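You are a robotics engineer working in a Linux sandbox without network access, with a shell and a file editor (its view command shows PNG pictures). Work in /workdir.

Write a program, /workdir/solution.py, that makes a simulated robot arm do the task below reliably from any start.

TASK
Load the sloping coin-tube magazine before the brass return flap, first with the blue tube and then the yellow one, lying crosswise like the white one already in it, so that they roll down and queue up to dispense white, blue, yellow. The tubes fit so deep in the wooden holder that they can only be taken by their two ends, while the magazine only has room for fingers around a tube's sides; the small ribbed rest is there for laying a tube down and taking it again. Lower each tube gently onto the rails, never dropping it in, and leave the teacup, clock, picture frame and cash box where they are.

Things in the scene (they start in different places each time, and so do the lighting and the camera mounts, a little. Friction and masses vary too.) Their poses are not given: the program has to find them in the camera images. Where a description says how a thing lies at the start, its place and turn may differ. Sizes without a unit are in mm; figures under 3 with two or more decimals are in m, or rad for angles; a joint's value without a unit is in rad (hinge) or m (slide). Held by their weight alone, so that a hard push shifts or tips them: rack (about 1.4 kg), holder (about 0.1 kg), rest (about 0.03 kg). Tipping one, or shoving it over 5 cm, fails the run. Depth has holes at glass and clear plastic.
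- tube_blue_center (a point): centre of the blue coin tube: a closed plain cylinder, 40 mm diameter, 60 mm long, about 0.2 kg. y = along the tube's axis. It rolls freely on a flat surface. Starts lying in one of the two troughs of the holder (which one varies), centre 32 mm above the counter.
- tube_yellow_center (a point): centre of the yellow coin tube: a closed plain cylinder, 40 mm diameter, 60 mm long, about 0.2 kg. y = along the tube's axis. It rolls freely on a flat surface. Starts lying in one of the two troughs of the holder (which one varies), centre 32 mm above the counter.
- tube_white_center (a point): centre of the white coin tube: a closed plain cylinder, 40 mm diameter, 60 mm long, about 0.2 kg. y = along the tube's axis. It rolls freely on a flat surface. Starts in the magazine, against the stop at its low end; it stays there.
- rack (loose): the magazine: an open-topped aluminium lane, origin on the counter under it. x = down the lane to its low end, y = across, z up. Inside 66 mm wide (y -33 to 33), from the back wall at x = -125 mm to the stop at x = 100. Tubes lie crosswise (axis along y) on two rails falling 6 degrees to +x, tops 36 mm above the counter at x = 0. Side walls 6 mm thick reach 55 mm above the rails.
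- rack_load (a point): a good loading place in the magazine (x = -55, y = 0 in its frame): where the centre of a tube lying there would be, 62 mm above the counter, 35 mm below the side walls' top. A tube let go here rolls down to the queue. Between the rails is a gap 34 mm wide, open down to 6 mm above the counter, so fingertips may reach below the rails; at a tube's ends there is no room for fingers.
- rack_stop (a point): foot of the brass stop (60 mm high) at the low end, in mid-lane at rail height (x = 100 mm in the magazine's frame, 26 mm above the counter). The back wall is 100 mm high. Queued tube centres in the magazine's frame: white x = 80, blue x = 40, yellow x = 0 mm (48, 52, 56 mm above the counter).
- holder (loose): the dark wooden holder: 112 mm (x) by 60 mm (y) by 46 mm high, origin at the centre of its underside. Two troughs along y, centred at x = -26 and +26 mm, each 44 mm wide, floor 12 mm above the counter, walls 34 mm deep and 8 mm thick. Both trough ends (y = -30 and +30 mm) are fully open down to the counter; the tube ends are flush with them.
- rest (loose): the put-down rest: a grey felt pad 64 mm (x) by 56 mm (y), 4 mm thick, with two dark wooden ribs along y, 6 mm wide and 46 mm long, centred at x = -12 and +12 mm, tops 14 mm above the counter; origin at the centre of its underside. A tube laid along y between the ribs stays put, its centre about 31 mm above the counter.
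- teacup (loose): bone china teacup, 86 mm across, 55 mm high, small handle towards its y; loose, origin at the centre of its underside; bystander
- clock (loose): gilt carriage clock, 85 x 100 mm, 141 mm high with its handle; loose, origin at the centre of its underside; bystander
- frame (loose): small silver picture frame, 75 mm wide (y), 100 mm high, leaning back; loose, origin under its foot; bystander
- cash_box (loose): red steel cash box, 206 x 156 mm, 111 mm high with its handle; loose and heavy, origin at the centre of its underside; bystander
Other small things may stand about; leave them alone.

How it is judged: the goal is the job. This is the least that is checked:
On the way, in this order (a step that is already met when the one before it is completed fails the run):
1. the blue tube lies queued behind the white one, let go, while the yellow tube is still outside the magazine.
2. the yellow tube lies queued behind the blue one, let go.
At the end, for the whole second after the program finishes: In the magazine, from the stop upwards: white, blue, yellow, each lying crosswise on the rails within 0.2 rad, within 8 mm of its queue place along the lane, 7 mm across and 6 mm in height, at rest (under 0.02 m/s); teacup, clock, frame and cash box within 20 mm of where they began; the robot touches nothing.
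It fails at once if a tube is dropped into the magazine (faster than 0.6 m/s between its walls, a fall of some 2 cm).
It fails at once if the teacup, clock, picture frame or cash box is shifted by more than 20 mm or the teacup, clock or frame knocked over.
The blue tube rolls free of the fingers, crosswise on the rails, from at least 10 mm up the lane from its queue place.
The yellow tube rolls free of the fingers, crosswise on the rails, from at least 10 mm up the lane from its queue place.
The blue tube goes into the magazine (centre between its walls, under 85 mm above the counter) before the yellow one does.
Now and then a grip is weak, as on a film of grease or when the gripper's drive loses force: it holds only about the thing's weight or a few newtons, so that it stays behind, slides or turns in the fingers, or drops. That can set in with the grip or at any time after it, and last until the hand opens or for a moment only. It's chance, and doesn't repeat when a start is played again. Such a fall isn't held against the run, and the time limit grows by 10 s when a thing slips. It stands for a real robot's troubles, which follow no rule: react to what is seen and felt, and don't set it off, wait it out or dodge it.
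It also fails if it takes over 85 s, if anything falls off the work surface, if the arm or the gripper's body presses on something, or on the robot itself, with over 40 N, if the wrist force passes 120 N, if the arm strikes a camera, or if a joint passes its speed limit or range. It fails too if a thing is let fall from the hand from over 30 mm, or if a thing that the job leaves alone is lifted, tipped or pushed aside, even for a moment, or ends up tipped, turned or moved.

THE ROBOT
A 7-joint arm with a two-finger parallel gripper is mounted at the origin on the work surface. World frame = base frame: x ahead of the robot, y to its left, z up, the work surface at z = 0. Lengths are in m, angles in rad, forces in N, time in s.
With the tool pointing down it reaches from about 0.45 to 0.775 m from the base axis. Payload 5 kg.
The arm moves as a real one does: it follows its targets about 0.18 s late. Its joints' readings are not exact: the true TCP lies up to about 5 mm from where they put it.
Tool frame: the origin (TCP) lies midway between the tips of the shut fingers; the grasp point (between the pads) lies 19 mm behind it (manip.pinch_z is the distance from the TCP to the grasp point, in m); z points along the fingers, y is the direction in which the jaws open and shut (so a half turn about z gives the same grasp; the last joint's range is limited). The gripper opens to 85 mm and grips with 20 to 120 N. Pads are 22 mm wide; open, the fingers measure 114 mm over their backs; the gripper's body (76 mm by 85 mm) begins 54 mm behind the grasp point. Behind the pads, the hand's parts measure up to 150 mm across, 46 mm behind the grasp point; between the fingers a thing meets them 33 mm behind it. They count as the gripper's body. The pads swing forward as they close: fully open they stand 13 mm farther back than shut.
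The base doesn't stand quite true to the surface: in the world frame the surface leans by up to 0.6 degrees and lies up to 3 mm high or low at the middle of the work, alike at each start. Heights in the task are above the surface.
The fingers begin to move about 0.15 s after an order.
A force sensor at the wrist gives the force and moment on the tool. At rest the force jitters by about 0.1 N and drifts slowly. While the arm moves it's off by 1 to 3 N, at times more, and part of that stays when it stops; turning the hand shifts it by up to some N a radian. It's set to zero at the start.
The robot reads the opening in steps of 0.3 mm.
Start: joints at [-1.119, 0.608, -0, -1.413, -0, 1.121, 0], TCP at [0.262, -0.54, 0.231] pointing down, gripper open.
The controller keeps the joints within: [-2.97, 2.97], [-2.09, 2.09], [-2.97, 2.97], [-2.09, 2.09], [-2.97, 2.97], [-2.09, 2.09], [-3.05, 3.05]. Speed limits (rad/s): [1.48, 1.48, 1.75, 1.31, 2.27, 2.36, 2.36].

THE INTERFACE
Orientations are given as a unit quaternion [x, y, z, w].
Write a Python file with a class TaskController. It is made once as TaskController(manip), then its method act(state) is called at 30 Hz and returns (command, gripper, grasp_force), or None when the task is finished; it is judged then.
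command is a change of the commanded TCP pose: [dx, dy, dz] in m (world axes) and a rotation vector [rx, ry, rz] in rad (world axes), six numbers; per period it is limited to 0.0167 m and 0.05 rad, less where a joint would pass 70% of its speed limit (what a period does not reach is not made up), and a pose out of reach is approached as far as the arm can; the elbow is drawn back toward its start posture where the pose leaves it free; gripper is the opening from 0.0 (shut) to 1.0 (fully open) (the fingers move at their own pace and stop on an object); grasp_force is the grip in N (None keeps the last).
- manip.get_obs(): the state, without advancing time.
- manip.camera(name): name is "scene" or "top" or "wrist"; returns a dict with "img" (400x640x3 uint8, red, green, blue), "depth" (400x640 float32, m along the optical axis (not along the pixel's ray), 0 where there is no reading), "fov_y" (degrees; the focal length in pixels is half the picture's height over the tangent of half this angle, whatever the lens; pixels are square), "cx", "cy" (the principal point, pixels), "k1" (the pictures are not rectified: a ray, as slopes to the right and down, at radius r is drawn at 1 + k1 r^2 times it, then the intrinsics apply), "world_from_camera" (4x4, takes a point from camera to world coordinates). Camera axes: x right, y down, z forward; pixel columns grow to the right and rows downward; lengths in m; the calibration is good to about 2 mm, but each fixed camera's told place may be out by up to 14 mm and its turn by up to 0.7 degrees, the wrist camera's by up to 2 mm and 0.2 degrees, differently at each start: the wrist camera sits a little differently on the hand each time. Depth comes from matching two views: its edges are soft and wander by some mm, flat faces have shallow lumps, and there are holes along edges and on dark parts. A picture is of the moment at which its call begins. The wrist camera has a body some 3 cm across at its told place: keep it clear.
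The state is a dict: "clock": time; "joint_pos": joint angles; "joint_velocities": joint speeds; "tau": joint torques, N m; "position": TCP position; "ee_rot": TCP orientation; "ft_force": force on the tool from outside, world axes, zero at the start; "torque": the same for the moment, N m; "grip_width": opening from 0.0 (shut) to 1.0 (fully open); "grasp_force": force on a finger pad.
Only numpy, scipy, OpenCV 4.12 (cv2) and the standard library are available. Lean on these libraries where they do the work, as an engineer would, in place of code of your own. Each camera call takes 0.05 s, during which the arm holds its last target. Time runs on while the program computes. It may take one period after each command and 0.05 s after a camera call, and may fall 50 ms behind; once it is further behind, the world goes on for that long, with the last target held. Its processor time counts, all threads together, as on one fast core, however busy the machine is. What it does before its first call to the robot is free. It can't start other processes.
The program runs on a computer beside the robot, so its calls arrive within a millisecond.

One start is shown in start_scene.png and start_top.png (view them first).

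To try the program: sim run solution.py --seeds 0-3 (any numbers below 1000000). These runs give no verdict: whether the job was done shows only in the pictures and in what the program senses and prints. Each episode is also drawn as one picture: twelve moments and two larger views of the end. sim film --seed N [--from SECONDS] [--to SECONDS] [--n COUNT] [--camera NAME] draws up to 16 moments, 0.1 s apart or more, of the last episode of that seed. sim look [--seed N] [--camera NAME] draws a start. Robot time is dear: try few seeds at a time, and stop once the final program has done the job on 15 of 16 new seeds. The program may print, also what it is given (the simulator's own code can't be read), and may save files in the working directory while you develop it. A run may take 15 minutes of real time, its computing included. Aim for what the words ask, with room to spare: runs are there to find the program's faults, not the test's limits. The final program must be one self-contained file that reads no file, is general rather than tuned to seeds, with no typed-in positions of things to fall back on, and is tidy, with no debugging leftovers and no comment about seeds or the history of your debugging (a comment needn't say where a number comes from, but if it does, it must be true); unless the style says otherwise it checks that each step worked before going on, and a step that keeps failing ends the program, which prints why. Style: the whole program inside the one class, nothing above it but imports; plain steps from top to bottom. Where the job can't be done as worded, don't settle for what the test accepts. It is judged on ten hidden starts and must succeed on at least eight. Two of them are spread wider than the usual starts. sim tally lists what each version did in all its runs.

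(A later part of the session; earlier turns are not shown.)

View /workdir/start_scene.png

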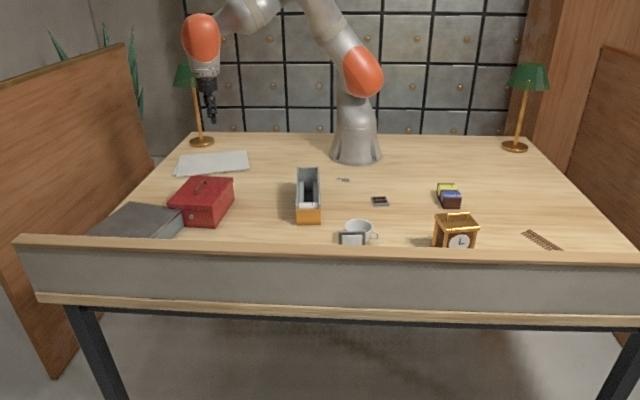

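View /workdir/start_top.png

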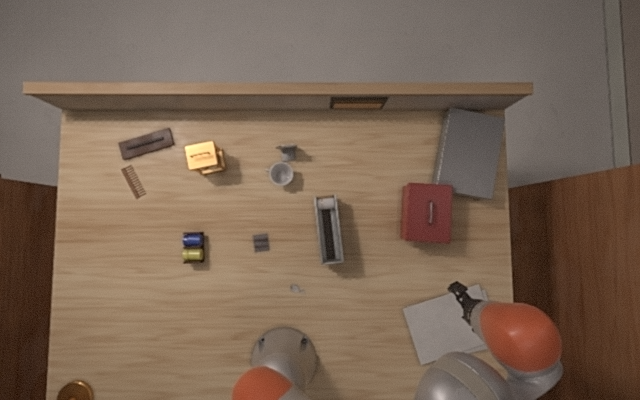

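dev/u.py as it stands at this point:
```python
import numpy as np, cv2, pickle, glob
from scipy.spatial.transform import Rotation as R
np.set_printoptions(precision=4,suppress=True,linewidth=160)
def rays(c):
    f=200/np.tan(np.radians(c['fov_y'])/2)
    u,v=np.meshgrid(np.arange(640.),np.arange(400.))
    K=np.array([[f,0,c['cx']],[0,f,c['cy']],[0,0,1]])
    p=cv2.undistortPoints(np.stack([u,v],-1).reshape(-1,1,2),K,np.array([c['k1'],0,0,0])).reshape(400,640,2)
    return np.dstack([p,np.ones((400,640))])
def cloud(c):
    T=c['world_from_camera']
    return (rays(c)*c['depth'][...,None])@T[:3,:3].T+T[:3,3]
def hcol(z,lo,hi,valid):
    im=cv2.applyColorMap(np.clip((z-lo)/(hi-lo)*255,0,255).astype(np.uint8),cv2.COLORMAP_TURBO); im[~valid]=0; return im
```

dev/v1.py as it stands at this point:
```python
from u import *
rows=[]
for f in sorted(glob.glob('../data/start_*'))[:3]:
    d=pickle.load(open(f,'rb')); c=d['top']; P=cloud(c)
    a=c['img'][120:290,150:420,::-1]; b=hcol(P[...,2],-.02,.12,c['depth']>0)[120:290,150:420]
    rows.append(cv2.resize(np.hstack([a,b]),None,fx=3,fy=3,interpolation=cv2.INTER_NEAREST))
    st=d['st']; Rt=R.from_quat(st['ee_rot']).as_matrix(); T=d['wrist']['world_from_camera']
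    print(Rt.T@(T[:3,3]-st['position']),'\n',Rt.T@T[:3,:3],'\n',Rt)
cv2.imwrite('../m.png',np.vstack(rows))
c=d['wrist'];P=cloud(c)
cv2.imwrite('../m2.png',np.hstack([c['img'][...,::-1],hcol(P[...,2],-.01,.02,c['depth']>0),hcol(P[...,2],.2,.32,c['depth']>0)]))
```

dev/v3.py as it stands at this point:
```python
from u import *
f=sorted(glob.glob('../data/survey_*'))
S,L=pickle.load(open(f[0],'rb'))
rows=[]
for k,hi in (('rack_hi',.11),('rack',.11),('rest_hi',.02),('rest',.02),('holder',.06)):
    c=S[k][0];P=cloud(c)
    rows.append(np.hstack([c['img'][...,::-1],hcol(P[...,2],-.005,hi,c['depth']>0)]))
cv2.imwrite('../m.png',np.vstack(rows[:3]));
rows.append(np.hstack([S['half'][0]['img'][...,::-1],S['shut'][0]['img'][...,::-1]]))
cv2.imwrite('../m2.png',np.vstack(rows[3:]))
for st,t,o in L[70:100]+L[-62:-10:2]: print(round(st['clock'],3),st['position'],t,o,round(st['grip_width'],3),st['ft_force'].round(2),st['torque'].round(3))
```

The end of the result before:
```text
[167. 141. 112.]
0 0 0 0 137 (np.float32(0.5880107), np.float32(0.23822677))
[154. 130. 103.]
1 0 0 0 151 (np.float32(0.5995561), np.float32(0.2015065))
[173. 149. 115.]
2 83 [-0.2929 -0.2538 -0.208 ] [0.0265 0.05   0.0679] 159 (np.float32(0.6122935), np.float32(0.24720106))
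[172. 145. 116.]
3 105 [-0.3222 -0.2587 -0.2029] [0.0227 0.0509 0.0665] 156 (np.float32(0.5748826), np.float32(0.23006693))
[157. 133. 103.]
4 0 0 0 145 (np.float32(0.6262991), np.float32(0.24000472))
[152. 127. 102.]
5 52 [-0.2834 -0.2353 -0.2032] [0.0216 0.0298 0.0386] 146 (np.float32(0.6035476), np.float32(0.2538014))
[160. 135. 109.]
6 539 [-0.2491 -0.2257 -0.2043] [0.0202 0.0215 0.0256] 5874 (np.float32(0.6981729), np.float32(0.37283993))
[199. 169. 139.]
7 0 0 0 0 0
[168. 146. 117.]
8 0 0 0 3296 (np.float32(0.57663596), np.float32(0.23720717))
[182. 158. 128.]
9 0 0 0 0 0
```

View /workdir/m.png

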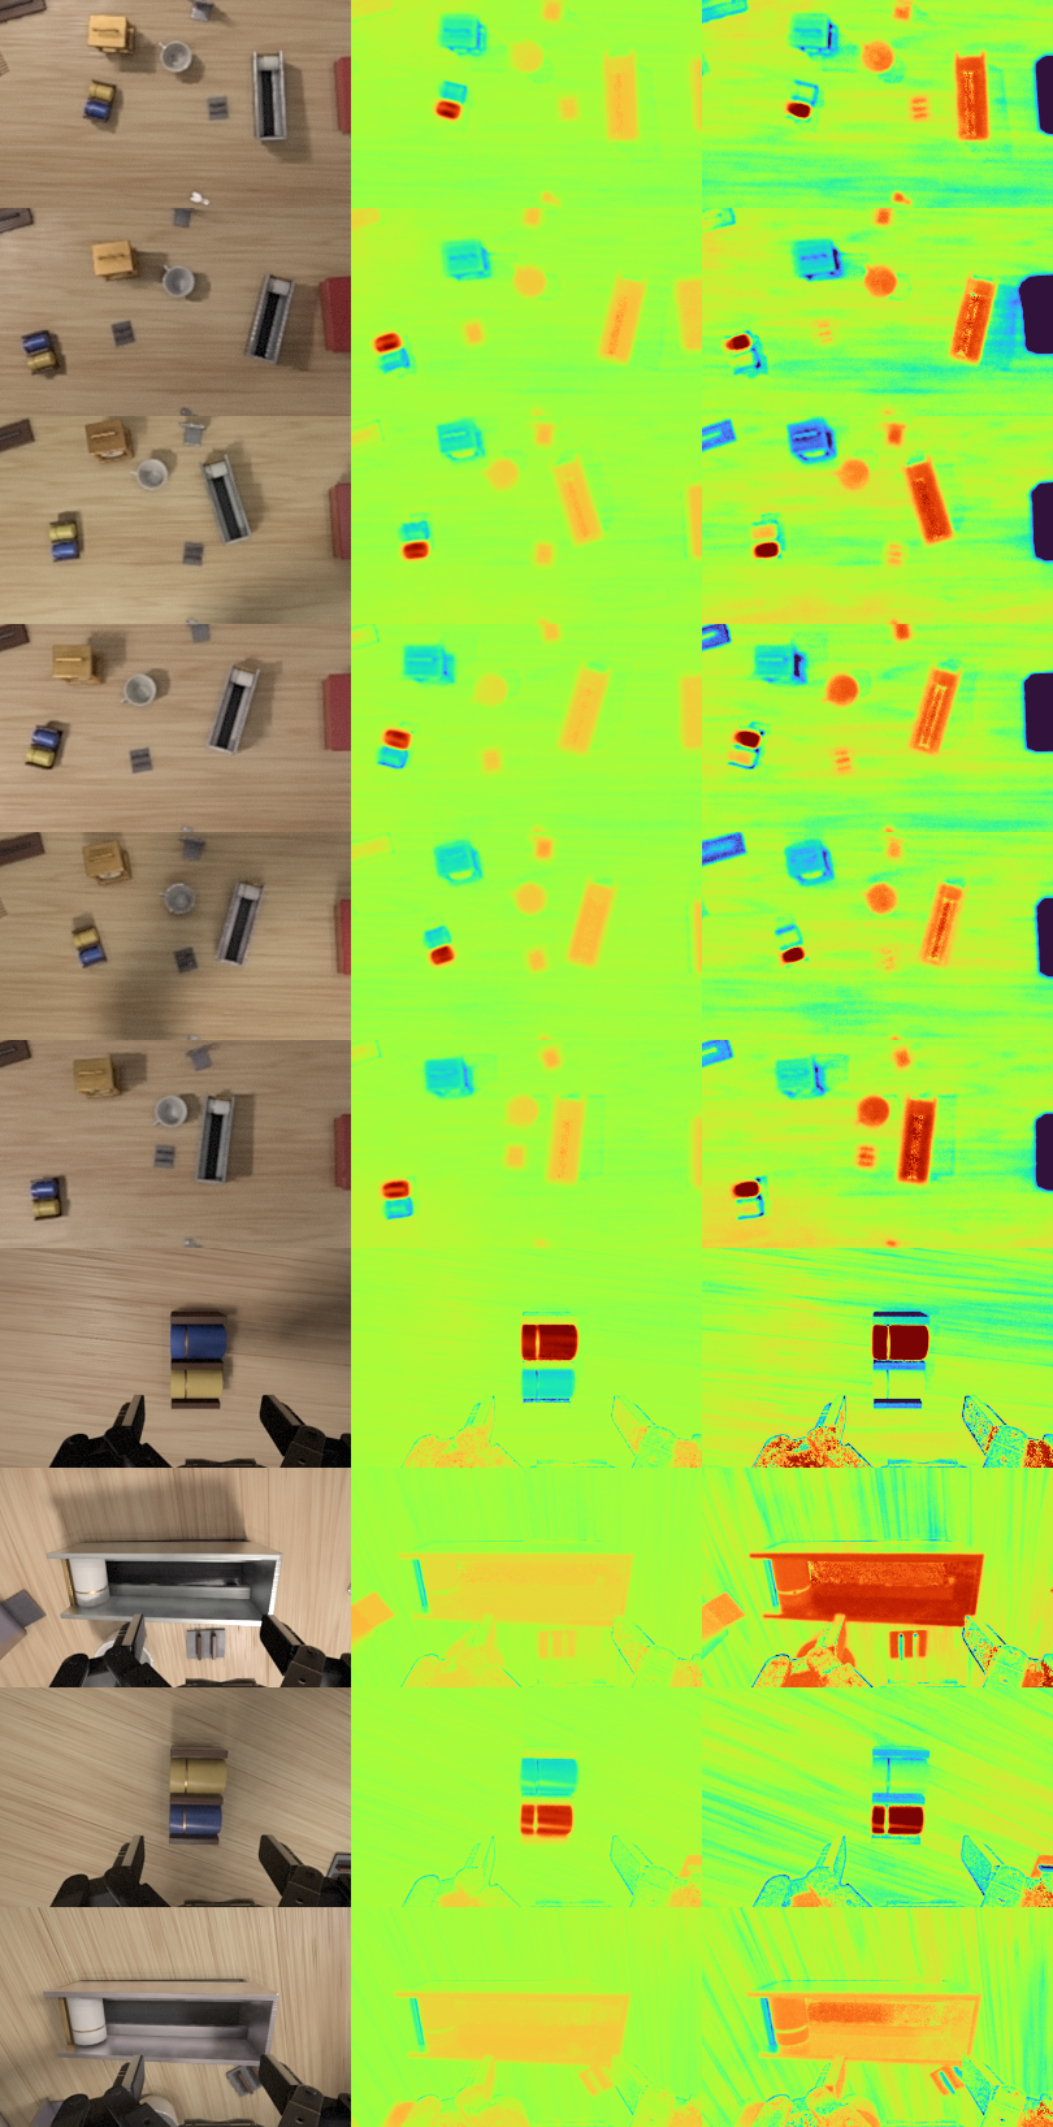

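```bash
cd /workdir; cat > solution.py <<'E'
from types import SimpleNamespace

import cv2
import numpy as np
from scipy.optimize import least_squares
from scipy.spatial.transform import Rotation


class TaskController:
    """Loads the blue and then the yellow coin tube into the magazine.

    The fixed cameras give rough places; shapes fitted to the wrist camera's depth give exact
    ones. The tube in the hand is measured with that same camera, so its mounting error cancels.

    Steps that take time are generators that yield one command per period. A hand pose is
    [x, y, z, yaw, tilt]: yaw is the heading of the tool's x axis, tilt a lean about the jaws'
    axis. A thing's frame is a 4x4 matrix. Units are m, rad, N and s.
    """

    PERIOD = 1 / 30
    RADIUS, LENGTH = 0.020, 0.060       # of a tube
    SLOPE = np.tan(np.radians(6))       # of the rails
    QUEUE = (("blue", 0.040), ("yellow", 0.0))   # places along the lane, in loading order
    LOAD_X = -0.050                     # place along the lane where a tube is let go
    FULL_OPENING = 0.085
    GRIP_FORCE = 60.0
    TRIES = 6

    class Setback(Exception):
        """A step did not work; the message says why."""

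    def __init__(self, manip):
        self.manip = manip
        self.state = None
        self.target = None              # commanded hand pose
        self.opening = self.FULL_OPENING
        self.carrying = False
        self.rays = {}                  # per camera, the ray through each pixel
        self.top_error = np.zeros(3)    # what to add to the places the top camera gives
        self.steps = self.job()

    def act(self, state):
        self.state = state
        command = next(self.steps, None)
        if command is None:
            return None
        return command, self.opening / self.FULL_OPENING, self.GRIP_FORCE

    # ------------------------------------------------------------------ the job

    def job(self):
        self.target = self.hand_pose()
        try:
            yield from self.survey()
            for colour, place in self.QUEUE:
                yield from self.load(colour, place)
            print("Done: the tubes are queued white, blue, yellow.")
        except self.Setback as why:
            print(f"Stopped: {why}.")

    def survey(self):
        """Find the magazine and the rest from above, and confirm each from close by."""
        view = self.look("wrist")
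        self.eye_in_hand = (view.eye - self.state["position"]) @ self.hand_axes(self.target)
        top = self.look("top")
        self.counter = top.counter
        standing = top.valid & (top.height > 0.012) & (top.height < 0.18)
        self.obstacles = np.c_[top.points[standing, :2], top.height[standing]]

        self.rack = rough = self.spot_rack(top)
        yield from self.retry(self.survey_rack)
        self.top_error = self.rack[:3, 3] - rough[:3, 3]
        self.obstacles[:, :2] += self.top_error[:2]

        for place in self.spot_rest(top):
            yield from self.travel(self.pose_over(place, 0.10, self.bearing(place)))
            self.rest = self.fit_rest(self.look("wrist"), place)
            if self.rest is not None:
                return
        raise self.Setback("the rest was not found")

    def survey_rack(self):
        yaw = self.nearest_yaw(self.heading(self.rack[:, 1]), self.rack[:3, 3])
        yield from self.travel(self.pose_over(self.lane_point(-0.02), 0.17, yaw))
        self.measure_rack(self.look("wrist"), 0.036)

    def retry(self, step, *args):
        for _ in range(self.TRIES):
            try:
                return (yield from step(*args))
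            except self.Setback as why:
                reason = str(why)
                print(f"{self.state['clock']:.1f} s: {reason}.")
                yield from self.recover()
        raise self.Setback(f"{self.TRIES} tries failed; in the last, {reason}")

    def load(self, colour, place):
        self.colour = colour
        yield from self.retry(self.try_load, place)

    def try_load(self, place):
        """Bring the tube from wherever it is to its place in the queue."""
        if not self.carrying:
            tube = yield from self.find_tube()
            if self.is_queued(tube, place):
                return
            yield from self.pick_up(tube, ("sides", "ends"))
        if not self.fits_lane(self.held_tube(self.look("wrist"))):
            yield from self.lay_on_rest()
            tube = yield from self.inspect_tube(self.rest_seat(), self.heading(self.rest[:, 1]))
            yield from self.pick_up(tube, ("sides",))
        yield from self.lay_in_rack()
        tube = yield from self.inspect_tube(self.lane_point(place), self.heading(self.rack[:, 1]))
        if not self.is_queued(tube, place):
            raise self.Setback(f"the {self.colour} tube did not reach its place in the queue")

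    def recover(self):
        """Stop, open the hand only if it is empty, and draw back upwards."""
        carrying, self.carrying = self.carrying, False
        yield from self.halt()
        if carrying:
            yield from self.wait(0.4)
            self.carrying = self.width() > self.RADIUS
        if self.carrying:
            yield from self.rise(0.02, guard=np.inf, watch_grip=False)
        else:
            yield from self.rise(max(0.02, 0.11 - self.target[2]), guard=np.inf)
            yield from self.set_opening(self.FULL_OPENING)

    # ------------------------------------------------------------------ finding and taking a tube

    def find_tube(self):
        """Look for the tube with the fixed cameras, moving the arm aside if it hides it."""
        for aside in (0.0, 0.7, -1.4):
            if aside:
                bearing = np.clip(self.bearing(self.target) + aside, -1.2, 1.2)
                place = 0.55 * np.array([np.cos(bearing), np.sin(bearing)])
                yield from self.travel(self.pose_over(place, 0.22, bearing))
            for camera in ("top", "scene"):
                for place, heading in self.spot_tube(camera):
                    try:
                        return (yield from self.inspect_tube(place, heading + np.pi / 2, True))
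                    except self.Setback as why:
                        print(f"{self.state['clock']:.1f} s: {why}.")
        raise self.Setback(f"the {self.colour} tube is nowhere to be seen")

    def inspect_tube(self, place, heading, face_out=False):
        """Hover over a place and measure the tube there once it lies still."""
        yaw = self.nearest_yaw(heading, place, self.bearing(place) if face_out else None)
        yield from self.travel(self.pose_over(place, 0.10, yaw), opening=self.FULL_OPENING)
        before = None
        for _ in range(20):
            tube = self.fit_tube(self.look("wrist"), place, 0.15)
            if tube is None:
                raise self.Setback(f"the {self.colour} tube is not under the hand")
            if before is not None and np.linalg.norm(tube.centre - before.centre) < 0.0015:
                return tube
            before, place = tube, tube.centre
            yield from self.wait(0.15)
        raise self.Setback(f"the {self.colour} tube keeps moving")

    def pick_up(self, tube, kinds):
        pose, size, opening = self.plan_grasp(tube, kinds)
        above = pose + np.r_[-0.055 * self.hand_axes(pose)[:, 2], 0, 0]
        self.opening = opening
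        yield from self.glide(np.r_[above[:2], max(above[2], self.target[2]), above[3:]])
        yield from self.glide(above)
        yield from self.settle(0.002)
        yield from self.glide(pose, speed=0.10, guard=10.0)
        yield from self.settle(0.001, guard=10.0)

        yield from self.set_opening(0.0)
        self.carrying = True
        if abs(self.width() - size) > 0.004:
            self.carrying = False
            yield from self.set_opening(opening)
            raise self.Setback(f"the fingers did not close squarely on the {self.colour} tube")
        yield from self.rise(0.04, speed=0.12)
        yield from self.settle(0.003)

    def plan_grasp(self, tube, kinds):
        """Choose the first kind of grasp that leaves room for the hand."""
        view = tube.view
        solid = view.points[view.sharp & (view.height > 0.008)][::2]
        solid = solid[(np.linalg.norm(solid - tube.centre, axis=1) < 0.2)
                      & (self.tube_distance(solid, tube.centre, tube.axis) > 0.004)
                      & (solid[:, 2] < self.state["position"][2] + 0.005)]
        lowest = tube.centre[2] - tube.height + 0.005
        for kind in kinds:
            size = 2 * self.RADIUS if kind == "sides" else self.LENGTH
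            heading = self.heading(tube.axis) + (0 if kind == "sides" else np.pi / 2)
            yaw = self.nearest_yaw(heading, tube.centre)
            along = tube.axis @ [np.cos(yaw), np.sin(yaw), 0]
            tilt = 0.0
            if kind == "sides" and abs(tube.axis[2]) > 0.1:
                tilt = np.clip(-np.arctan(tube.axis[2] / along), -0.8, 0.8)
            for slack in (0.024, 0.012):
                pose = np.r_[tube.centre, yaw, tilt]
                axes = self.hand_axes(pose)
                pose[:3] += (self.manip.pinch_z + 0.002) * axes[:, 2]
                pose[2] = max(pose[2], lowest + 0.011 * abs(np.sin(tilt)))
                if self.in_hands_way((solid - pose[:3]) @ axes, size, size + slack).sum() < 12:
                    return pose, size, size + slack
        raise self.Setback(f"there is no room to take the {self.colour} tube")

    @staticmethod
    def in_hands_way(points, size, opening):
        """Which points, in the tool frame, the open hand would meet on its way in."""
        x, y, behind = points[:, 0], abs(points[:, 1]), -points[:, 2]
        pads = (behind > 0.001) & (abs(x) < 0.014) & (y > size / 2) & (y < opening / 2 + 0.018)
        links = (behind > 0.045) & (abs(x) < 0.024) & (y < opening / 2 + 0.036)
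        body = (behind > 0.069) & (abs(x) < 0.042) & (y < 0.078)
        camera = (behind > 0.115) & (x > 0) & (x < 0.11) & (y < 0.05)
        return pads | links | body | camera

    def held_tube(self, view):
        """The tube's centre and axis in the tool frame."""
        axes = view.hand_axes
        tube = self.fit_tube(view, view.hand - self.manip.pinch_z * axes[:, 2], 0.06)
        if tube is None:
            raise self.Setback(f"the {self.colour} tube is not seen in the hand")
        return SimpleNamespace(centre=(tube.centre - view.hand) @ axes, axis=tube.axis @ axes)

    @staticmethod
    def fits_lane(held):
        """Whether the tube is held by its sides, nearly level and near its middle."""
        return abs(held.axis[0]) > np.cos(0.15) and abs(held.centre[0]) < 0.007

    # ------------------------------------------------------------------ laying a tube down

    def lay_on_rest(self):
        held = self.held_tube(self.look("wrist"))
        pose = self.pose_for(held, self.rest_seat(), self.rest[:3, 1])
        back = -0.03 * self.hand_axes(pose)[:, 0]       # so that the tube does not hide the rest
        yield from self.travel(pose + [back[0], back[1], 0.04, 0, 0])
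        view = self.look("wrist")
        rest = self.fit_rest(view, self.rest[:3, 3])
        if rest is None:
            raise self.Setback("the rest is not where it was")
        self.rest = rest
        yield from self.set_down(self.held_tube(view), self.rest_seat(), rest[:3, 1], 0.012)
        yield from self.let_go(0.016, 0.05)

    def lay_in_rack(self):
        held = self.held_tube(self.look("wrist"))
        pose = self.pose_for(held, self.lane_point(self.LOAD_X), self.rack[:3, 1])
        yield from self.travel(pose + [0, 0, 0.08, 0, 0])
        view = self.look("wrist")
        self.measure_rack(view, 0.012)
        held = self.held_tube(view)
        if not self.fits_lane(held):
            raise self.Setback(f"the {self.colour} tube has shifted in the fingers")
        yield from self.set_down(held, self.lane_point(self.LOAD_X), self.rack[:3, 1], 0.064)
        yield from self.let_go(0.012, 0.07)

    def set_down(self, held, seat, axis, clearance):
        """Lower the held tube from a clearance above its seat until it is felt to rest there."""
        pose = self.pose_for(held, seat, axis)
        yield from self.glide(pose + [0, 0, clearance, 0, 0], speed=0.12)
        yield from self.settle(0.0005)
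        touched = yield from self.feel_down(pose[2] + 0.005, 0.035, 6.0)
        if not touched:
            yield from self.feel_down(pose[2] - 0.004, 0.008, 3.5)
        yield from self.wait(0.1)
        view = self.look("wrist")
        centre = view.hand + view.hand_axes @ self.held_tube(view).centre
        if centre[2] - seat[2] > 0.005:
            raise self.Setback(f"the {self.colour} tube stopped short of its seat")

    def let_go(self, slack, lift):
        self.carrying = False
        yield from self.set_opening(self.width() + slack)
        yield from self.rise(lift, speed=0.12)

    def pose_for(self, held, centre, axis):
        """The hand pose that puts the held tube level, at a centre and along an axis."""
        tilt = 0.0
        if abs(held.axis[1]) < 0.5:
            tilt = np.clip(-np.arctan(held.axis[2] / held.axis[0]), -0.85, 0.85)
        turn = self.heading(self.hand_axes([0, 0, 0, 0, tilt]) @ held.axis)
        pose = np.r_[centre, self.nearest_yaw(self.heading(axis) - turn, centre), tilt]
        pose[:3] -= self.hand_axes(pose) @ held.centre
        return pose

    def is_queued(self, tube, place):
        if np.linalg.norm(tube.centre - self.lane_point(place)) > 0.04:
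            return False
        self.measure_rack(tube.view, 0.008)
        off = (tube.centre - self.lane_point(place)) @ self.rack[:3, :3]
        crosswise = abs(tube.axis @ self.rack[:3, 1]) > np.cos(0.18)
        return crosswise and np.all(abs(off) < [0.006, 0.007, 0.004])

    def lane_point(self, x):
        """Centre of a tube that lies on the rails at x along the lane."""
        return (self.rack @ [x, 0, 0.0561 - self.SLOPE * x, 1])[:3]

    def rest_seat(self):
        """Centre of a tube that lies between the ribs of the rest."""
        return (self.rest @ [0, 0, 0.0315, 1])[:3]

    # ------------------------------------------------------------------ seeing

    def look(self, camera):
        """A picture as world points, with their height and tint relative to the counter."""
        shot = self.manip.camera(camera)
        depth, frame = shot["depth"], shot["world_from_camera"].astype(np.float32)
        focal = depth.shape[0] / 2 / np.tan(np.radians(shot["fov_y"]) / 2)
        if camera not in self.rays:
            pixels = np.dstack(np.indices(depth.shape, np.float32)[::-1]).reshape(-1, 1, 2)
            matrix = np.array([[focal, 0, shot["cx"]], [0, focal, shot["cy"]], [0, 0, 1]])
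            slopes = cv2.undistortPoints(pixels, matrix, np.array([shot["k1"], 0, 0, 0]))
            self.rays[camera] = np.dstack([slopes.reshape(*depth.shape, 2), np.ones_like(depth)])
        points = cv2.transform(self.rays[camera] * depth[..., None], frame[:3])
        reach = np.hypot(points[..., 0], points[..., 1])
        valid = (depth > 0) & (reach > 0.17) & (reach < 1.0) & (points[..., 2] > -0.05)

        low = (valid & (points[..., 2] < 0.04))[::5, ::5]
        sample = points[::5, ::5][low]
        if len(sample) < 300:
            raise self.Setback(f"the {camera} camera does not see the counter")
        design = np.c_[sample[:, :2], np.ones(len(sample))]
        counter = np.array([0, 0, np.median(sample[:, 2])])
        for band in np.array([0.012, 0.005, 0.003]) * (1 if camera == "wrist" else 2):
            flat = abs(design @ counter - sample[:, 2]) < band
            counter = np.linalg.lstsq(design[flat], sample[flat, 2], rcond=None)[0]
        height = cv2.transform(points, np.array([[-counter[0], -counter[1], 1, -counter[2]]]))

        rgb = cv2.blur(shot["img"], (3, 3)).astype(np.float32) + 4
        tint = cv2.log(rgb[..., 2] / rgb[..., 1])       # blue against green
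        tint -= np.median(tint[::5, ::5][low][flat])
        step = cv2.morphologyEx(cv2.medianBlur(depth, 3), cv2.MORPH_GRADIENT, np.ones((3, 3)))
        return SimpleNamespace(
            points=points, height=height, tint=tint, valid=valid, sharp=valid & (step < 0.005),
            area=(depth / focal) ** 2, counter=counter, eye=frame[:3, 3],
            hand=self.state["position"], hand_axes=Rotation.from_quat(self.state["ee_rot"]).as_matrix())

    def tube_pixels(self, view):
        tinted = view.tint > 0.38 if self.colour == "blue" else view.tint < -0.11
        return tinted & view.valid & (view.height > 0.012)

    @staticmethod
    def patches(view, mask, area):
        """The mask's connected patches whose area is near the given one, the closest first."""
        _, labels = cv2.connectedComponents(mask.astype(np.uint8))
        misfit = abs(np.log(np.bincount(labels[mask], view.area[mask]) / area + 1e-9))
        return [labels == i for i in np.argsort(misfit)[:4] if misfit[i] < 1.0]

    @staticmethod
    def grown(mask, pixels):
        return cv2.dilate(mask.astype(np.uint8), np.ones((2 * pixels + 1,) * 2)) > 0

    def spot_tube(self, camera):
        """Rough places and headings of what may be the tube, from a fixed camera."""
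        view = self.look(camera)
        mask = self.tube_pixels(view) & ~self.grown(view.valid & (view.height > 0.112), 3)
        found = []
        for patch in self.patches(view, mask, 1.7 * self.RADIUS * self.LENGTH):
            points = view.points[patch]
            axis = np.linalg.eigh(np.cov(points[:, :2].T))[1][:, 1]
            place = points.mean(axis=0) + (self.top_error if camera == "top" else 0)
            found.append((place, self.heading(axis)))
        return found

    def spot_rest(self, top):
        """Rough places of low grey patches of the rest's size."""
        mask = top.valid & (top.tint > 0.10) & ~self.grown(top.valid & (top.height > 0.028), 3)
        places = [top.points[patch].mean(axis=0) + self.top_error
                  for patch in self.patches(top, mask, 0.064 * 0.056)]
        return [place for place in places if 0.38 < np.hypot(*place[:2]) < 0.78]

    def spot_rack(self, top):
        """Rough frame of the magazine: its heights matched to a height map at every turn."""
        cell, size = 0.004, 400
        cells = np.round(top.points[top.valid, :2] / cell + [size // 4, size // 2]).astype(int)
        inside = np.all((cells >= 0) & (cells < size), axis=1)
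        heights = np.zeros((size, size), np.float32)
        np.maximum.at(heights, tuple(cells[inside].T[::-1]), top.height[top.valid][inside])
        heights = cv2.GaussianBlur(np.minimum(heights, 0.15), (0, 0), 1)

        x, y = np.meshgrid(np.arange(-36, 37) * cell, abs(np.arange(-13, 14)) * cell)
        model = np.select(
            [(y > 0.041) | (x < -0.133) | (x > 0.106), (y > 0.031) | (x < -0.123), x > 0.06, y > 0.017],
            [0, 0.085 - self.SLOPE * x, 0.064, 0.036 - self.SLOPE * x], 0.006)
        model = cv2.GaussianBlur(model.astype(np.float32), (0, 0), 1)
        matches = []
        for degrees in range(0, 360, 5):
            warp = cv2.getRotationMatrix2D((size / 2, size / 2), degrees, 1)
            cost = cv2.matchTemplate(cv2.warpAffine(heights, warp, (size, size)), model, cv2.TM_SQDIFF)
            least, _, (column, row), _ = cv2.minMaxLoc(cost)
            middle = cv2.invertAffineTransform(warp) @ [column + 36, row + 13, 1]
            matches.append((least, degrees, *((middle - [size // 4, size // 2]) * cell)))
        least, degrees, x, y = min(matches)
        if least > 0.4 * np.sum(model ** 2):
            raise self.Setback("the magazine was not found")
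        return self.frame_on(top.counter, [x, y, np.radians(degrees)])

    def measure_rack(self, view, spread):
        points = view.points[view.sharp & (view.height > 0.025) & (view.height < 0.108)]
        local = self.local(points, self.rack)
        points = points[(abs(local[:, 0] + 0.012) < 0.125 + spread) & (abs(local[:, 1]) < 0.043 + spread)]
        yaws = self.heading(self.rack[:, 0]) + spread * np.array([-2, 0, 2])
        rack, share = self.fit_shape(view, points, self.rack_distance, self.rack[:2, 3], spread, yaws)
        if share < 0.5:
            raise self.Setback("the magazine could not be measured")
        self.rack = rack
        self.counter = view.counter

    def fit_rest(self, view, place):
        """The rest's frame, or None if it is not near the place."""
        mask = view.sharp & (view.height > 0.0025) & (view.height < 0.018)
        points = view.points[mask & ~self.grown(view.valid & (view.height > 0.022), 4)]
        points = points[np.linalg.norm(points[:, :2] - place[:2], axis=1) < 0.07]
        ribs = points[points[:, 2] - points[:, :2] @ view.counter[:2] - view.counter[2] > 0.011]
        if len(ribs) < 100:
            return None
        points = np.r_[ribs, points[::len(points) // len(ribs)]]
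        rest, share = self.fit_shape(view, points, self.rest_distance, np.median(ribs[:, :2], axis=0),
                                     0.012, np.radians(range(0, 180, 15)))
        return rest if share > 0.7 else None

    def fit_shape(self, view, points, distance, place, spread, yaws):
        """Fit a shape that stands on the counter. Returns its frame and the share of points on it."""
        if len(points) < 200:
            return None, 0.0
        few, many = points[::len(points) // 150], points[::max(1, len(points) // 1500)]
        steps = np.arange(-spread, spread + 0.001, 0.004)
        shifts = np.stack(np.meshgrid(steps, steps, [0]), axis=-1).reshape(-1, 1, 3)
        starts = []
        for yaw in yaws:
            frame = self.frame_on(view.counter, [*place, yaw])
            cost = np.minimum(abs(distance(self.local(few, frame) - shifts)), 0.005).sum(axis=1)
            starts.append((cost.min(), *(frame @ [*shifts[cost.argmin(), 0], 1])[:2], yaw))

        def misses(pose):
            return distance(self.local(many, self.frame_on(view.counter, pose)))

        pose = min(starts)[1:]
        for scale in (0.003, 0.0007):
            pose = least_squares(misses, pose, loss="cauchy", f_scale=scale, ftol=1e-4, max_nfev=15).x
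        return self.frame_on(view.counter, pose), np.mean(abs(misses(pose)) < 0.002)

    def fit_tube(self, view, place, within):
        """Centre and axis of the tube near a place, or None if there is none."""
        mask = self.tube_pixels(view)
        mask[mask] = np.linalg.norm(view.points[mask] - place, axis=1) < within
        mask = cv2.morphologyEx(mask.astype(np.uint8), cv2.MORPH_OPEN, np.ones((3, 3))) > 0
        joined = cv2.morphologyEx(mask.astype(np.uint8), cv2.MORPH_CLOSE, np.ones((11, 11))) > 0
        for patch in self.patches(view, joined, 1.4 * self.RADIUS * self.LENGTH):
            points = view.points[patch & mask & view.sharp].astype(float)
            if len(points) < 300:
                continue
            centre, axis, share = self.fit_cylinder(points, view.eye)
            if share > 0.75:
                height = centre[2] - view.counter @ [*centre[:2], 1]
                return SimpleNamespace(centre=centre, axis=axis, height=height, view=view)
        return None

    def fit_cylinder(self, points, eye):
        """Centre and axis of a tube through the points, and the share of them that lie on it."""
        few = points[::len(points) // 300]
        middle = few.mean(axis=0)
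        start = middle + 0.015 * (middle - eye) / np.linalg.norm(middle - eye)
        directions = np.linalg.eigh(np.cov(few.T))[1].T[::-1]
        best = (0.0, start, directions[0])
        for first in range(3):
            basis = np.roll(directions, -first, axis=0)

            def unpack(p):
                axis = np.r_[1, p[3:]] @ basis
                return p[:3], axis / np.linalg.norm(axis)

            fit = least_squares(lambda p: self.tube_distance(few, *unpack(p)), np.r_[start, 0, 0],
                                loss="soft_l1", f_scale=0.0005, x_scale=[0.02] * 3 + [1] * 2,
                                ftol=1e-4, max_nfev=30)
            share = np.mean(abs(fit.fun) < 0.0012)
            if share > best[0]:
                best = (share, *unpack(fit.x))
            if share > 0.93:
                break
        share, centre, axis = best

        # Along the axis, go by the end face if it is in view, else by the length that is seen.
        axis = axis * np.sign(axis @ (eye - centre))
        along = (points - centre) @ axis
        radial = np.linalg.norm(points - centre - along[:, None] * axis, axis=1)
        face = (radial < self.RADIUS - 0.003) & (along > self.LENGTH / 2 - 0.008)
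        side = abs(radial - self.RADIUS) < 0.0015
        if face.sum() > 150:
            centre = centre + (np.median(along[face]) - self.LENGTH / 2) * axis
        elif side.any():
            centre = centre + np.percentile(along[side], [0.5, 99.5]).mean() * axis
        return centre, axis, share

    # ------------------------------------------------------------------ shapes, as signed distances

    def tube_distance(self, points, centre, axis):
        along = (points - centre) @ axis
        radial = np.linalg.norm(points - centre - along[:, None] * axis, axis=1)
        return np.maximum(radial - self.RADIUS, abs(along) - self.LENGTH / 2)

    def rack_distance(self, points):
        x, y, z = points[..., 0], abs(points[..., 1]), points[..., 2]
        over_rails = z + self.SLOPE * x - 0.036
        length = abs(x + 0.0125) - 0.1185
        walls = np.maximum.reduce([length, abs(y - 0.036) - 0.003, over_rails - 0.055])
        rails = np.maximum.reduce([length, abs(y - 0.025) - 0.008, over_rails])
        back = np.maximum.reduce([abs(x + 0.128) - 0.003, y - 0.039, z - 0.1])
        white = np.maximum(np.hypot(x - 0.08, z - 0.0477) - self.RADIUS, y - self.LENGTH / 2)
        return np.minimum.reduce([walls, rails, back, white])

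    @staticmethod
    def rest_distance(points):
        x, y, z = abs(points[..., 0]), abs(points[..., 1]), points[..., 2]
        pad = np.maximum.reduce([x - 0.032, y - 0.028, z - 0.004])
        ribs = np.maximum.reduce([abs(x - 0.012) - 0.003, y - 0.023, z - 0.014])
        return np.minimum(pad, ribs)

    # ------------------------------------------------------------------ geometry

    @staticmethod
    def frame_on(counter, pose):
        """The frame at [x, y, yaw] on the counter's plane z = ax + by + c."""
        frame = np.eye(4)
        lean = Rotation.from_rotvec([counter[1], -counter[0], 0])
        frame[:3, :3] = (lean * Rotation.from_rotvec([0, 0, pose[2]])).as_matrix()
        frame[:3, 3] = pose[0], pose[1], counter @ [pose[0], pose[1], 1]
        return frame

    @staticmethod
    def local(points, frame):
        return (points - frame[:3, 3]) @ frame[:3, :3]

    @staticmethod
    def heading(vector):
        return np.arctan2(vector[1], vector[0])

    bearing = heading       # of a place, as seen from the robot's base

    @staticmethod
    def hand_axes(pose):
        return Rotation.from_euler("ZYX", [pose[3], pose[4], np.pi]).as_matrix()

    def hand_pose(self):
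        yaw, tilt, _ = Rotation.from_quat(self.state["ee_rot"]).as_euler("ZYX")
        bearing = self.bearing(self.state["position"])
        return np.r_[self.state["position"], bearing + (yaw - bearing + np.pi) % (2 * np.pi) - np.pi, tilt]

    def nearest_yaw(self, heading, place, wish=None):
        """Of the yaws a half turn apart that the last joint allows, the one nearest the wish."""
        wish = self.target[3] - 0.3 if wish is None else wish
        yaws = heading + np.pi * np.arange(-3, 4)
        yaws = yaws[abs(yaws - self.bearing(place)) < 2.6]
        return yaws[np.argmin(abs(yaws - wish))]

    def pose_over(self, place, height, yaw):
        """A pose at a height over the counter, as near over the place as the arm reaches."""
        reach = np.hypot(*place[:2])
        x, y = place[:2] * np.clip(reach, 0.46, 0.76) / reach
        return np.array([x, y, height + self.counter @ [x, y, 1], yaw, 0.0])

    # ------------------------------------------------------------------ moving

    def travel(self, goal, opening=None):
        """Move to a pose, or to just above it, clear of everything on the way."""
        path = self.path(goal, np.linspace(0, 1, 30))
        gap = np.linalg.norm(self.obstacles[::2, None, :2] - path[:, :2], axis=2)
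        relief = np.interp(gap, [0.065, 0.075, 0.10, 0.11, 0.13, 0.14], [-0.025, 0.035, 0.035, 0.1, 0.1, 1])
        floor = (self.obstacles[::2, 2:] - relief).max(axis=0) + self.counter @ [*goal[:2], 1]
        goal = np.r_[goal[:2], max(goal[2], floor[-1]), goal[3:]]
        if floor.max() > self.target[2]:
            yield from self.rise(floor.max() - self.target[2])
        if opening is not None:
            self.opening = opening
        yield from self.glide(np.r_[goal[:2], max(goal[2], floor.max()), goal[3:]],
                              speed=0.25 if self.carrying else 0.45)
        yield from self.glide(goal)
        yield from self.settle(0.0015)

    def path(self, goal, shares):
        """Poses on the way from the target to a goal, on an arc about the base."""
        ends = [np.r_[np.hypot(*pose[:2]), self.bearing(pose), pose[2:]] for pose in (self.target, goal)]
        polar = ends[0] + np.outer(shares, ends[1] - ends[0])
        return np.c_[polar[:, 0] * np.cos(polar[:, 1]), polar[:, 0] * np.sin(polar[:, 1]), polar[:, 2:]]

    def rise(self, height, speed=0.25, **watch):
        yield from self.glide(self.target + [0, 0, height, 0, 0], speed, **watch)

    def glide(self, goal, speed=0.25, guard=25.0, watch_grip=True):
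        """Move smoothly to a pose, watching for a collision and for the loss of the tube."""
        change = goal - self.target
        length = np.linalg.norm(change[:3])
        swing = self.bearing(goal) - self.bearing(self.target)
        turn = max(np.hypot(*change[3:]), abs(change[3] - swing))
        duration = max(1.5 * length / speed, 1.5 * turn / 1.4, np.sqrt(6 * length / 1.5), np.sqrt(turn))
        count = int(np.ceil(duration / self.PERIOD))
        shares = np.arange(1, count + 1) / max(count, 1)
        self.free_force = self.state["ft_force"]
        for pose in self.path(goal, shares ** 2 * (3 - 2 * shares)):
            yield self.command(pose)
            self.watch(guard, watch_grip)

    def watch(self, guard, watch_grip=True):
        if np.linalg.norm(self.state["ft_force"] - self.free_force) > guard:
            raise self.Setback("the hand ran into something")
        if watch_grip and self.carrying and self.width() < self.RADIUS:
            raise self.Setback(f"the {self.colour} tube slipped out of the fingers")

    def settle(self, tolerance, guard=25.0):
        """Wait for the arm to arrive, and make up what the controller left out of the move."""
        goal = self.target
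        for _ in range(3):
            for _ in range(int(0.8 / self.PERIOD)):
                miss = (goal - self.hand_pose()) * [1, 1, 1, 0.1, 0.1]
                if np.linalg.norm(miss) < tolerance:
                    return
                yield np.zeros(6)
                self.watch(guard)
            self.target = self.hand_pose()
            yield from self.glide(goal, speed=0.1, guard=guard)
        raise self.Setback("the arm does not reach its goal")

    def feel_down(self, z, speed, threshold):
        """Go down to a height at a steady speed. Stops and returns True on meeting something."""
        self.free_force = self.state["ft_force"]
        felt = 0
        while self.state["position"][2] > z + 0.001 and felt < 2:
            lowered = max(z, self.target[2] - speed * self.PERIOD)
            yield self.command(np.r_[self.target[:2], lowered, self.target[3:]])
            self.watch(np.inf)
            push = self.state["ft_force"][2] - self.free_force[2]
            felt = felt + 1 + (push > 2 * threshold) if push > threshold else 0
        if felt >= 2:
            yield from self.halt()
        return felt >= 2

    def halt(self):
        """Take the target back to where the hand is."""
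        goal = self.hand_pose()
        change = goal - self.target
        count = int(max(np.linalg.norm(change[:3]) / 0.012, np.linalg.norm(change[3:]) / 0.04)) + 1
        for pose in self.path(goal, np.arange(1, count + 1) / count):
            yield self.command(pose)

    def command(self, pose):
        """Make a pose the target and return the change that does it."""
        turn = Rotation.from_matrix(self.hand_axes(pose) @ self.hand_axes(self.target).T)
        change = np.r_[pose[:3] - self.target[:3], turn.as_rotvec()]
        self.target = pose
        return change

    def set_opening(self, opening):
        """Open or shut the fingers and wait until they stand still."""
        self.opening = min(opening, self.FULL_OPENING)
        yield from self.wait(0.25)
        for _ in range(15):
            before = self.width()
            yield from self.wait(0.1)
            if abs(self.width() - before) < 0.0005:
                return

    def width(self):
        return self.state["grip_width"] * self.FULL_OPENING

    def wait(self, seconds):
        for _ in range(round(seconds / self.PERIOD)):
            yield np.zeros(6)
E
cat > dev/wrap.txt <<'E'


import pickle as _pk, time as _tm, traceback as _tb, inspect as _in
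_Base = TaskController
class _Cam:
    def __init__(s, m, c): s.m, s.c, s.pinch_z = m, c, m.pinch_z
    def get_obs(s): return s.m.get_obs()
    def camera(s, n):
        r = s.m.camera(n); s.c.shots.append((n, r, s.c.state, s.c.where())); return r
class TaskController(_Base):
    def __init__(s, manip):
        s.shots, s.log, s.stack = [], [], []
        np.set_printoptions(precision=4, suppress=True, linewidth=170)
        s.fn = '/workdir/data/run_%d' % (_tm.time()*1000 % 1e9); print(s.fn)
        super().__init__(_Cam(manip, s))
    def where(s):
        return [f.function for f in _in.stack(0)[2:6]] if False else list(s.stack)
    def p(s, *a): print('  %5.1f' % s.state['clock'], *a)
    def act(s, st):
        try: r = super().act(st)
        except Exception:
            _tb.print_exc(); print(_tb.format_exc()); r = None
        g, s.stack = s.steps, []
        while g is not None and hasattr(g, 'gi_code'): s.stack.append(g.gi_code.co_name); g = g.gi_yieldfrom
        s.log.append((st, s.target.copy(), s.opening, list(s.stack)))
        if r is None or (st['clock'] > 83 and not hasattr(s, 'saved')):
            s.saved = 1; _pk.dump((s.shots, s.log), open(s.fn, 'wb'))
        return r
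    def fit_shape(s, v, pts, d, *a):
        f, sh = super().fit_shape(v, pts, d, *a)
        if VERBOSE: s.p(d.__name__, None if f is None else (f[:3, 3], round(s.heading(f[:, 0]), 3)), round(sh, 2))
        return f, sh
    def fit_cylinder(s, *a):
        r = super().fit_cylinder(*a)
        if VERBOSE > 1 or r[2] < .85: s.p('cyl', len(a[0]), *r)
        return r
    def held_tube(s, v):
        r = super().held_tube(v)
        if VERBOSE: s.p('held', r.centre*1000, r.axis, 'w %.1f F %.0f' % (s.width()*1000, s.state['grasp_force']))
        return r
    def plan_grasp(s, t, k):
        r = super().plan_grasp(t, k)
        if VERBOSE: s.p('grasp', t.centre, t.axis, round(t.height, 4), *r)
        return r
    def feel_down(s, z, *a):
        r = yield from super().feel_down(z, *a)
        if VERBOSE and (r or a[0] < .01): s.p('felt', r, 'above end %.1f' % ((s.state['position'][2]-z)*1000), s.state['ft_force']-s.free_force)
        return r
    def is_queued(s, t, pl):
        r = super().is_queued(t, pl)
        if np.linalg.norm(t.centre-s.lane_point(pl)) < .12: s.p('queued', r, (t.centre-s.lane_point(pl))@s.rack[:3, :3]*1000, t.axis@s.rack[:3, :3])
        return r
E
cat > dev/go.sh <<'E'
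#!/bin/bash
# go.sh seeds verbose [extra file]
cd /workdir; (cat solution.py; echo "VERBOSE=${2:-1}"; cat dev/wrap.txt; [ -n "$3" ] && cat $3) > dev/logged.py; sim run dev/logged.py --seeds $1
E
chmod +x dev/go.sh
cat > dev/off.py <<'E'
from u import *
import sys,time; sys.path.insert(0,'..')
from solution import TaskController as TC
class M:
    pinch_z=.0187
    def camera(s,n): return s.c
def mk():
    m=M(); t=TC(m)
    def look(n,c,st): m.c=c; t.state=st; return t.look(n)
    return t,look
if __name__=='__main__':
  for f in sorted(glob.glob('../data/start_*')):
    d=pickle.load(open(f,'rb')); t,look=mk(); t0=time.process_time(); top=look('top',d['top'],d['st']); t1=time.process_time()
    r=t.spot_rack(top); print(r[:3,3],t.heading(r[:,0]),t.spot_rest(top),round(t1-t0,2),round(time.process_time()-t1,2))
    for t.colour in('blue','yellow'):
        for n in('top','scene'):
            t.manip.c=d[n]; print('   ',t.colour,n,t.spot_tube(n))
  for f in sorted(glob.glob('../data/survey_*')):
    S,L=pickle.load(open(f,'rb')); t,look=mk(); top=look('top',*S['top']); t.rack=t.spot_rack(top)
    v=look('wrist',*S['rack']);t0=time.process_time(); v=look('wrist',*S['rack']); t1=time.process_time(); t.measure_rack(v,.036); print(t.rack[:3,3],t.heading(t.rack[:,0]),t1-t0,time.process_time()-t1)
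    v=look('wrist',*S['rest']); t1=time.process_time();r=t.fit_rest(v,t.spot_rest(top)[0]); print(r[:3,3],t.heading(r[:,0]),time.process_time()-t1)
    v=look('wrist',*S['holder'])
    for t.colour in('blue','yellow'):
        t1=time.process_time();u=t.fit_tube(v,v.hand-[0,0,.07],.15); print(u.centre,u.axis,u.height,time.process_time()-t1)
        t.target=t.hand_pose(); print(t.plan_grasp(u,('sides','ends')))
E
cd dev; OMP_NUM_THREADS=1 python3 off.py
```

```text
[ 0.5661 -0.2465  0.0111] 0.08728943793979753 [array([ 0.5184, -0.1047,  0.0143]), array([ 0.549 , -0.2492,  0.0173])] 0.18 0.92
    blue top [(array([0.5042, 0.2328, 0.0522]), np.float64(1.336856254844572))]
    blue scene [(array([0.5131, 0.2425, 0.0441], dtype=float32), np.float64(1.5372430436663755))]
    yellow top [(array([ 0.925 , -0.2736,  0.0716]), np.float64(1.5846615926737304)), (array([0.5571, 0.2217, 0.0489]), np.float64(1.3454992974638114))]
    yellow scene [(array([-0.1052, -0.7395,  0.0083], dtype=float32), np.float64(2.765606300384495)), (array([ 0.6749, -0.2297,  0.0329], dtype=float32), np.float64(1.5853204550036442)), (array([-0.1012,  0.7312,  0.005 ], dtype=float32), np.float64(3.007353033221989))]
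[ 0.5545 -0.2733  0.0085] -0.261832676373505 [array([0.495 , 0.1499, 0.0134])] 0.12 1.06
    blue top [(array([0.4649, 0.3772, 0.0554]), np.float64(1.8316648606243586))]
    blue scene [(array([0.4511, 0.3794, 0.0408], dtype=float32), np.float64(1.8116438183871564))]
    yellow top [(array([ 0.9365, -0.2558,  0.0695]), np.float64(1.567534969638668)), (array([0.4132, 0.3609, 0.0496]), np.float64(2.0123980057292665))]
    yellow scene [(array([0.3984, 0.3558, 0.036 ], dtype=float32), np.float64(2.635635294199209)), (array([ 0.6408, -0.2856,  0.0286], dtype=float32), np.float64(1.2599266852741988)), (array([-0.1224, -0.7438,  0.0012], dtype=float32), np.float64(2.879763827710007)), (array([0.6863, 0.1281, 0.0479], dtype=float32), np.float64(-2.992465991245255))]
[ 0.6058 -0.1188 -0.0026] 0.26176864765543123 [array([ 0.4449, -0.0263,  0.0029])] 0.09 1.09
    blue top [(array([0.4637, 0.3274, 0.0459]), np.float64(1.6810589628770587))]
    blue scene []
    yellow top [(array([ 0.9132, -0.263 ,  0.0659]), np.float64(1.591763113439053)), (array([-0.0958,  0.7508,  0.0178]), np.float64(1.552986396803121)), (array([0.5175, 0.3327, 0.0433]), np.float64(1.614261601834369)), (array([0.7286, 0.1854, 0.0232]), np.float64(1.7672394856891893))]
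    yellow scene [(array([ 0.7216, -0.1152,  0.0384], dtype=float32), np.float64(1.7061843515072836)), (array([-0.1052,  0.7329,  0.0088], dtype=float32), np.float64(2.1582370161040076)), (array([0.5463, 0.299 , 0.0278], dtype=float32), np.float64(0.9595932935484186)), (array([-0.1015, -0.7412,  0.0062], dtype=float32), np.float64(-2.569474520507232))]
[ 0.6155 -0.1695  0.0083] -0.2618067302637765 [array([0.4673, 0.0944, 0.0136]), array([ 0.6003, -0.1649,  0.0132])] 0.09 1.07
    blue top [(array([0.5297, 0.3453, 0.0522]), np.float64(1.2502410490611127))]
    blue scene []
    yellow top [(array([ 0.9276, -0.2684,  0.0784]), np.float64(1.560211087622472)), (array([0.479 , 0.3616, 0.0498]), np.float64(1.3610593458693454)), (array([-0.0726,  0.7418,  0.0216]), np.float64(1.5408574196680684))]
    yellow scene [(array([ 0.7033, -0.1982,  0.057 ], dtype=float32), np.float64(1.1586037070200077)), (array([-0.1191, -0.7242,  0.033 ], dtype=float32), np.float64(-2.590992585259758)), (array([-0.1122,  0.7415,  0.0422], dtype=float32), np.float64(1.6596437114713012)), (array([0.47  , 0.3635, 0.0732], dtype=float32), np.float64(1.5297240590602494))]
[ 0.599  -0.1693 -0.0054] -0.261802933972446 [array([ 0.4786, -0.0104,  0.0005]), array([ 0.5779, -0.165 ,  0.0022])] 0.09 1.07
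    blue top [(array([0.4902, 0.253 , 0.0406]), np.float64(1.869763603826131))]
    blue scene []
    yellow top [(array([ 0.9119, -0.2664,  0.0605]), np.float64(1.536652030641257)), (array([0.5415, 0.2718, 0.0352]), np.float64(1.8576399370835712))]
    yellow scene [(array([ 0.6974, -0.2003,  0.0532], dtype=float32), np.float64(1.2765552854322055)), (array([-0.1089, -0.729 ,  0.0288], dtype=float32), np.float64(-2.769176396284477)), (array([-0.129 ,  0.7307,  0.0284], dtype=float32), np.float64(2.418311944202679)), (array([0.5363, 0.2637, 0.0581], dtype=float32), np.float64(1.8153419275264653))]
[ 0.562  -0.1179 -0.0078] -0.17453617705353838 [array([ 0.5068,  0.0334, -0.0027]), array([ 0.5467, -0.1138, -0.0018])] 0.08 1.1
    blue top [(array([0.4225, 0.3571, 0.0346]), np.float64(1.5762608990126112))]
    blue scene []
    yellow top [(array([ 0.921 , -0.276 ,  0.0573]), np.float64(1.5628867591969413)), (array([0.3689, 0.3532, 0.0329]), np.float64(1.8108381554060429)), (array([-0.0856,  0.7455,  0.0026]), np.float64(1.4703081004409007))]
    yellow scene [(array([-0.1262, -0.7421,  0.0303], dtype=float32), np.float64(-2.535210418445693)), (array([ 0.6707, -0.1363,  0.0457], dtype=float32), np.float64(1.332081714144203)), (array([-0.113 ,  0.7242,  0.0193], dtype=float32), np.float64(-2.782662237037227)), (array([0.4468, 0.3546, 0.0296], dtype=float32), np.float64(1.7590613003264526))]
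[ 0.5634 -0.117   0.0043] -0.12811297091076576 0.020210130000000603 0.06304364799999895
[0.5082 0.0292 0.0035] -0.10319216512783903 0.056791497000000746
[0.4209 0.359  0.0347] [-0.1164  0.9932 -0.0012] 0.03176715359694428 0.03483368400000053
(array([0.4209, 0.359 , 0.014 , 0.1167, 0.    ]), 0.06, 0.08399999999999999)
[0.369  0.3533 0.0339] [-0.1145  0.9934  0.0117] 0.031667858344774875 0.11224045400000016
(array([0.369 , 0.3533, 0.0132, 0.1148, 0.    ]), 0.06, 0.08399999999999999)
[ 0.6054 -0.1733  0.0041] -0.2485548040817713 0.03611647600000012 0.05947736499999934
[ 0.487  -0.0171  0.0023] 0.31170075971616523 0.06025464599999886
[0.4976 0.252  0.0346] [-0.3701  0.929   0.0021] 0.0317860013242243 0.04339360799999881
(array([0.4976, 0.252 , 0.0139, 0.3792, 0.    ]), 0.06, 0.08399999999999999)
[0.5458 0.2707 0.0351] [-0.3566  0.9343 -0.0046] 0.031685715792283256 0.134267598000001
(array([0.5458, 0.2707, 0.0144, 0.3646, 0.    ]), 0.06, 0.08399999999999999)
```

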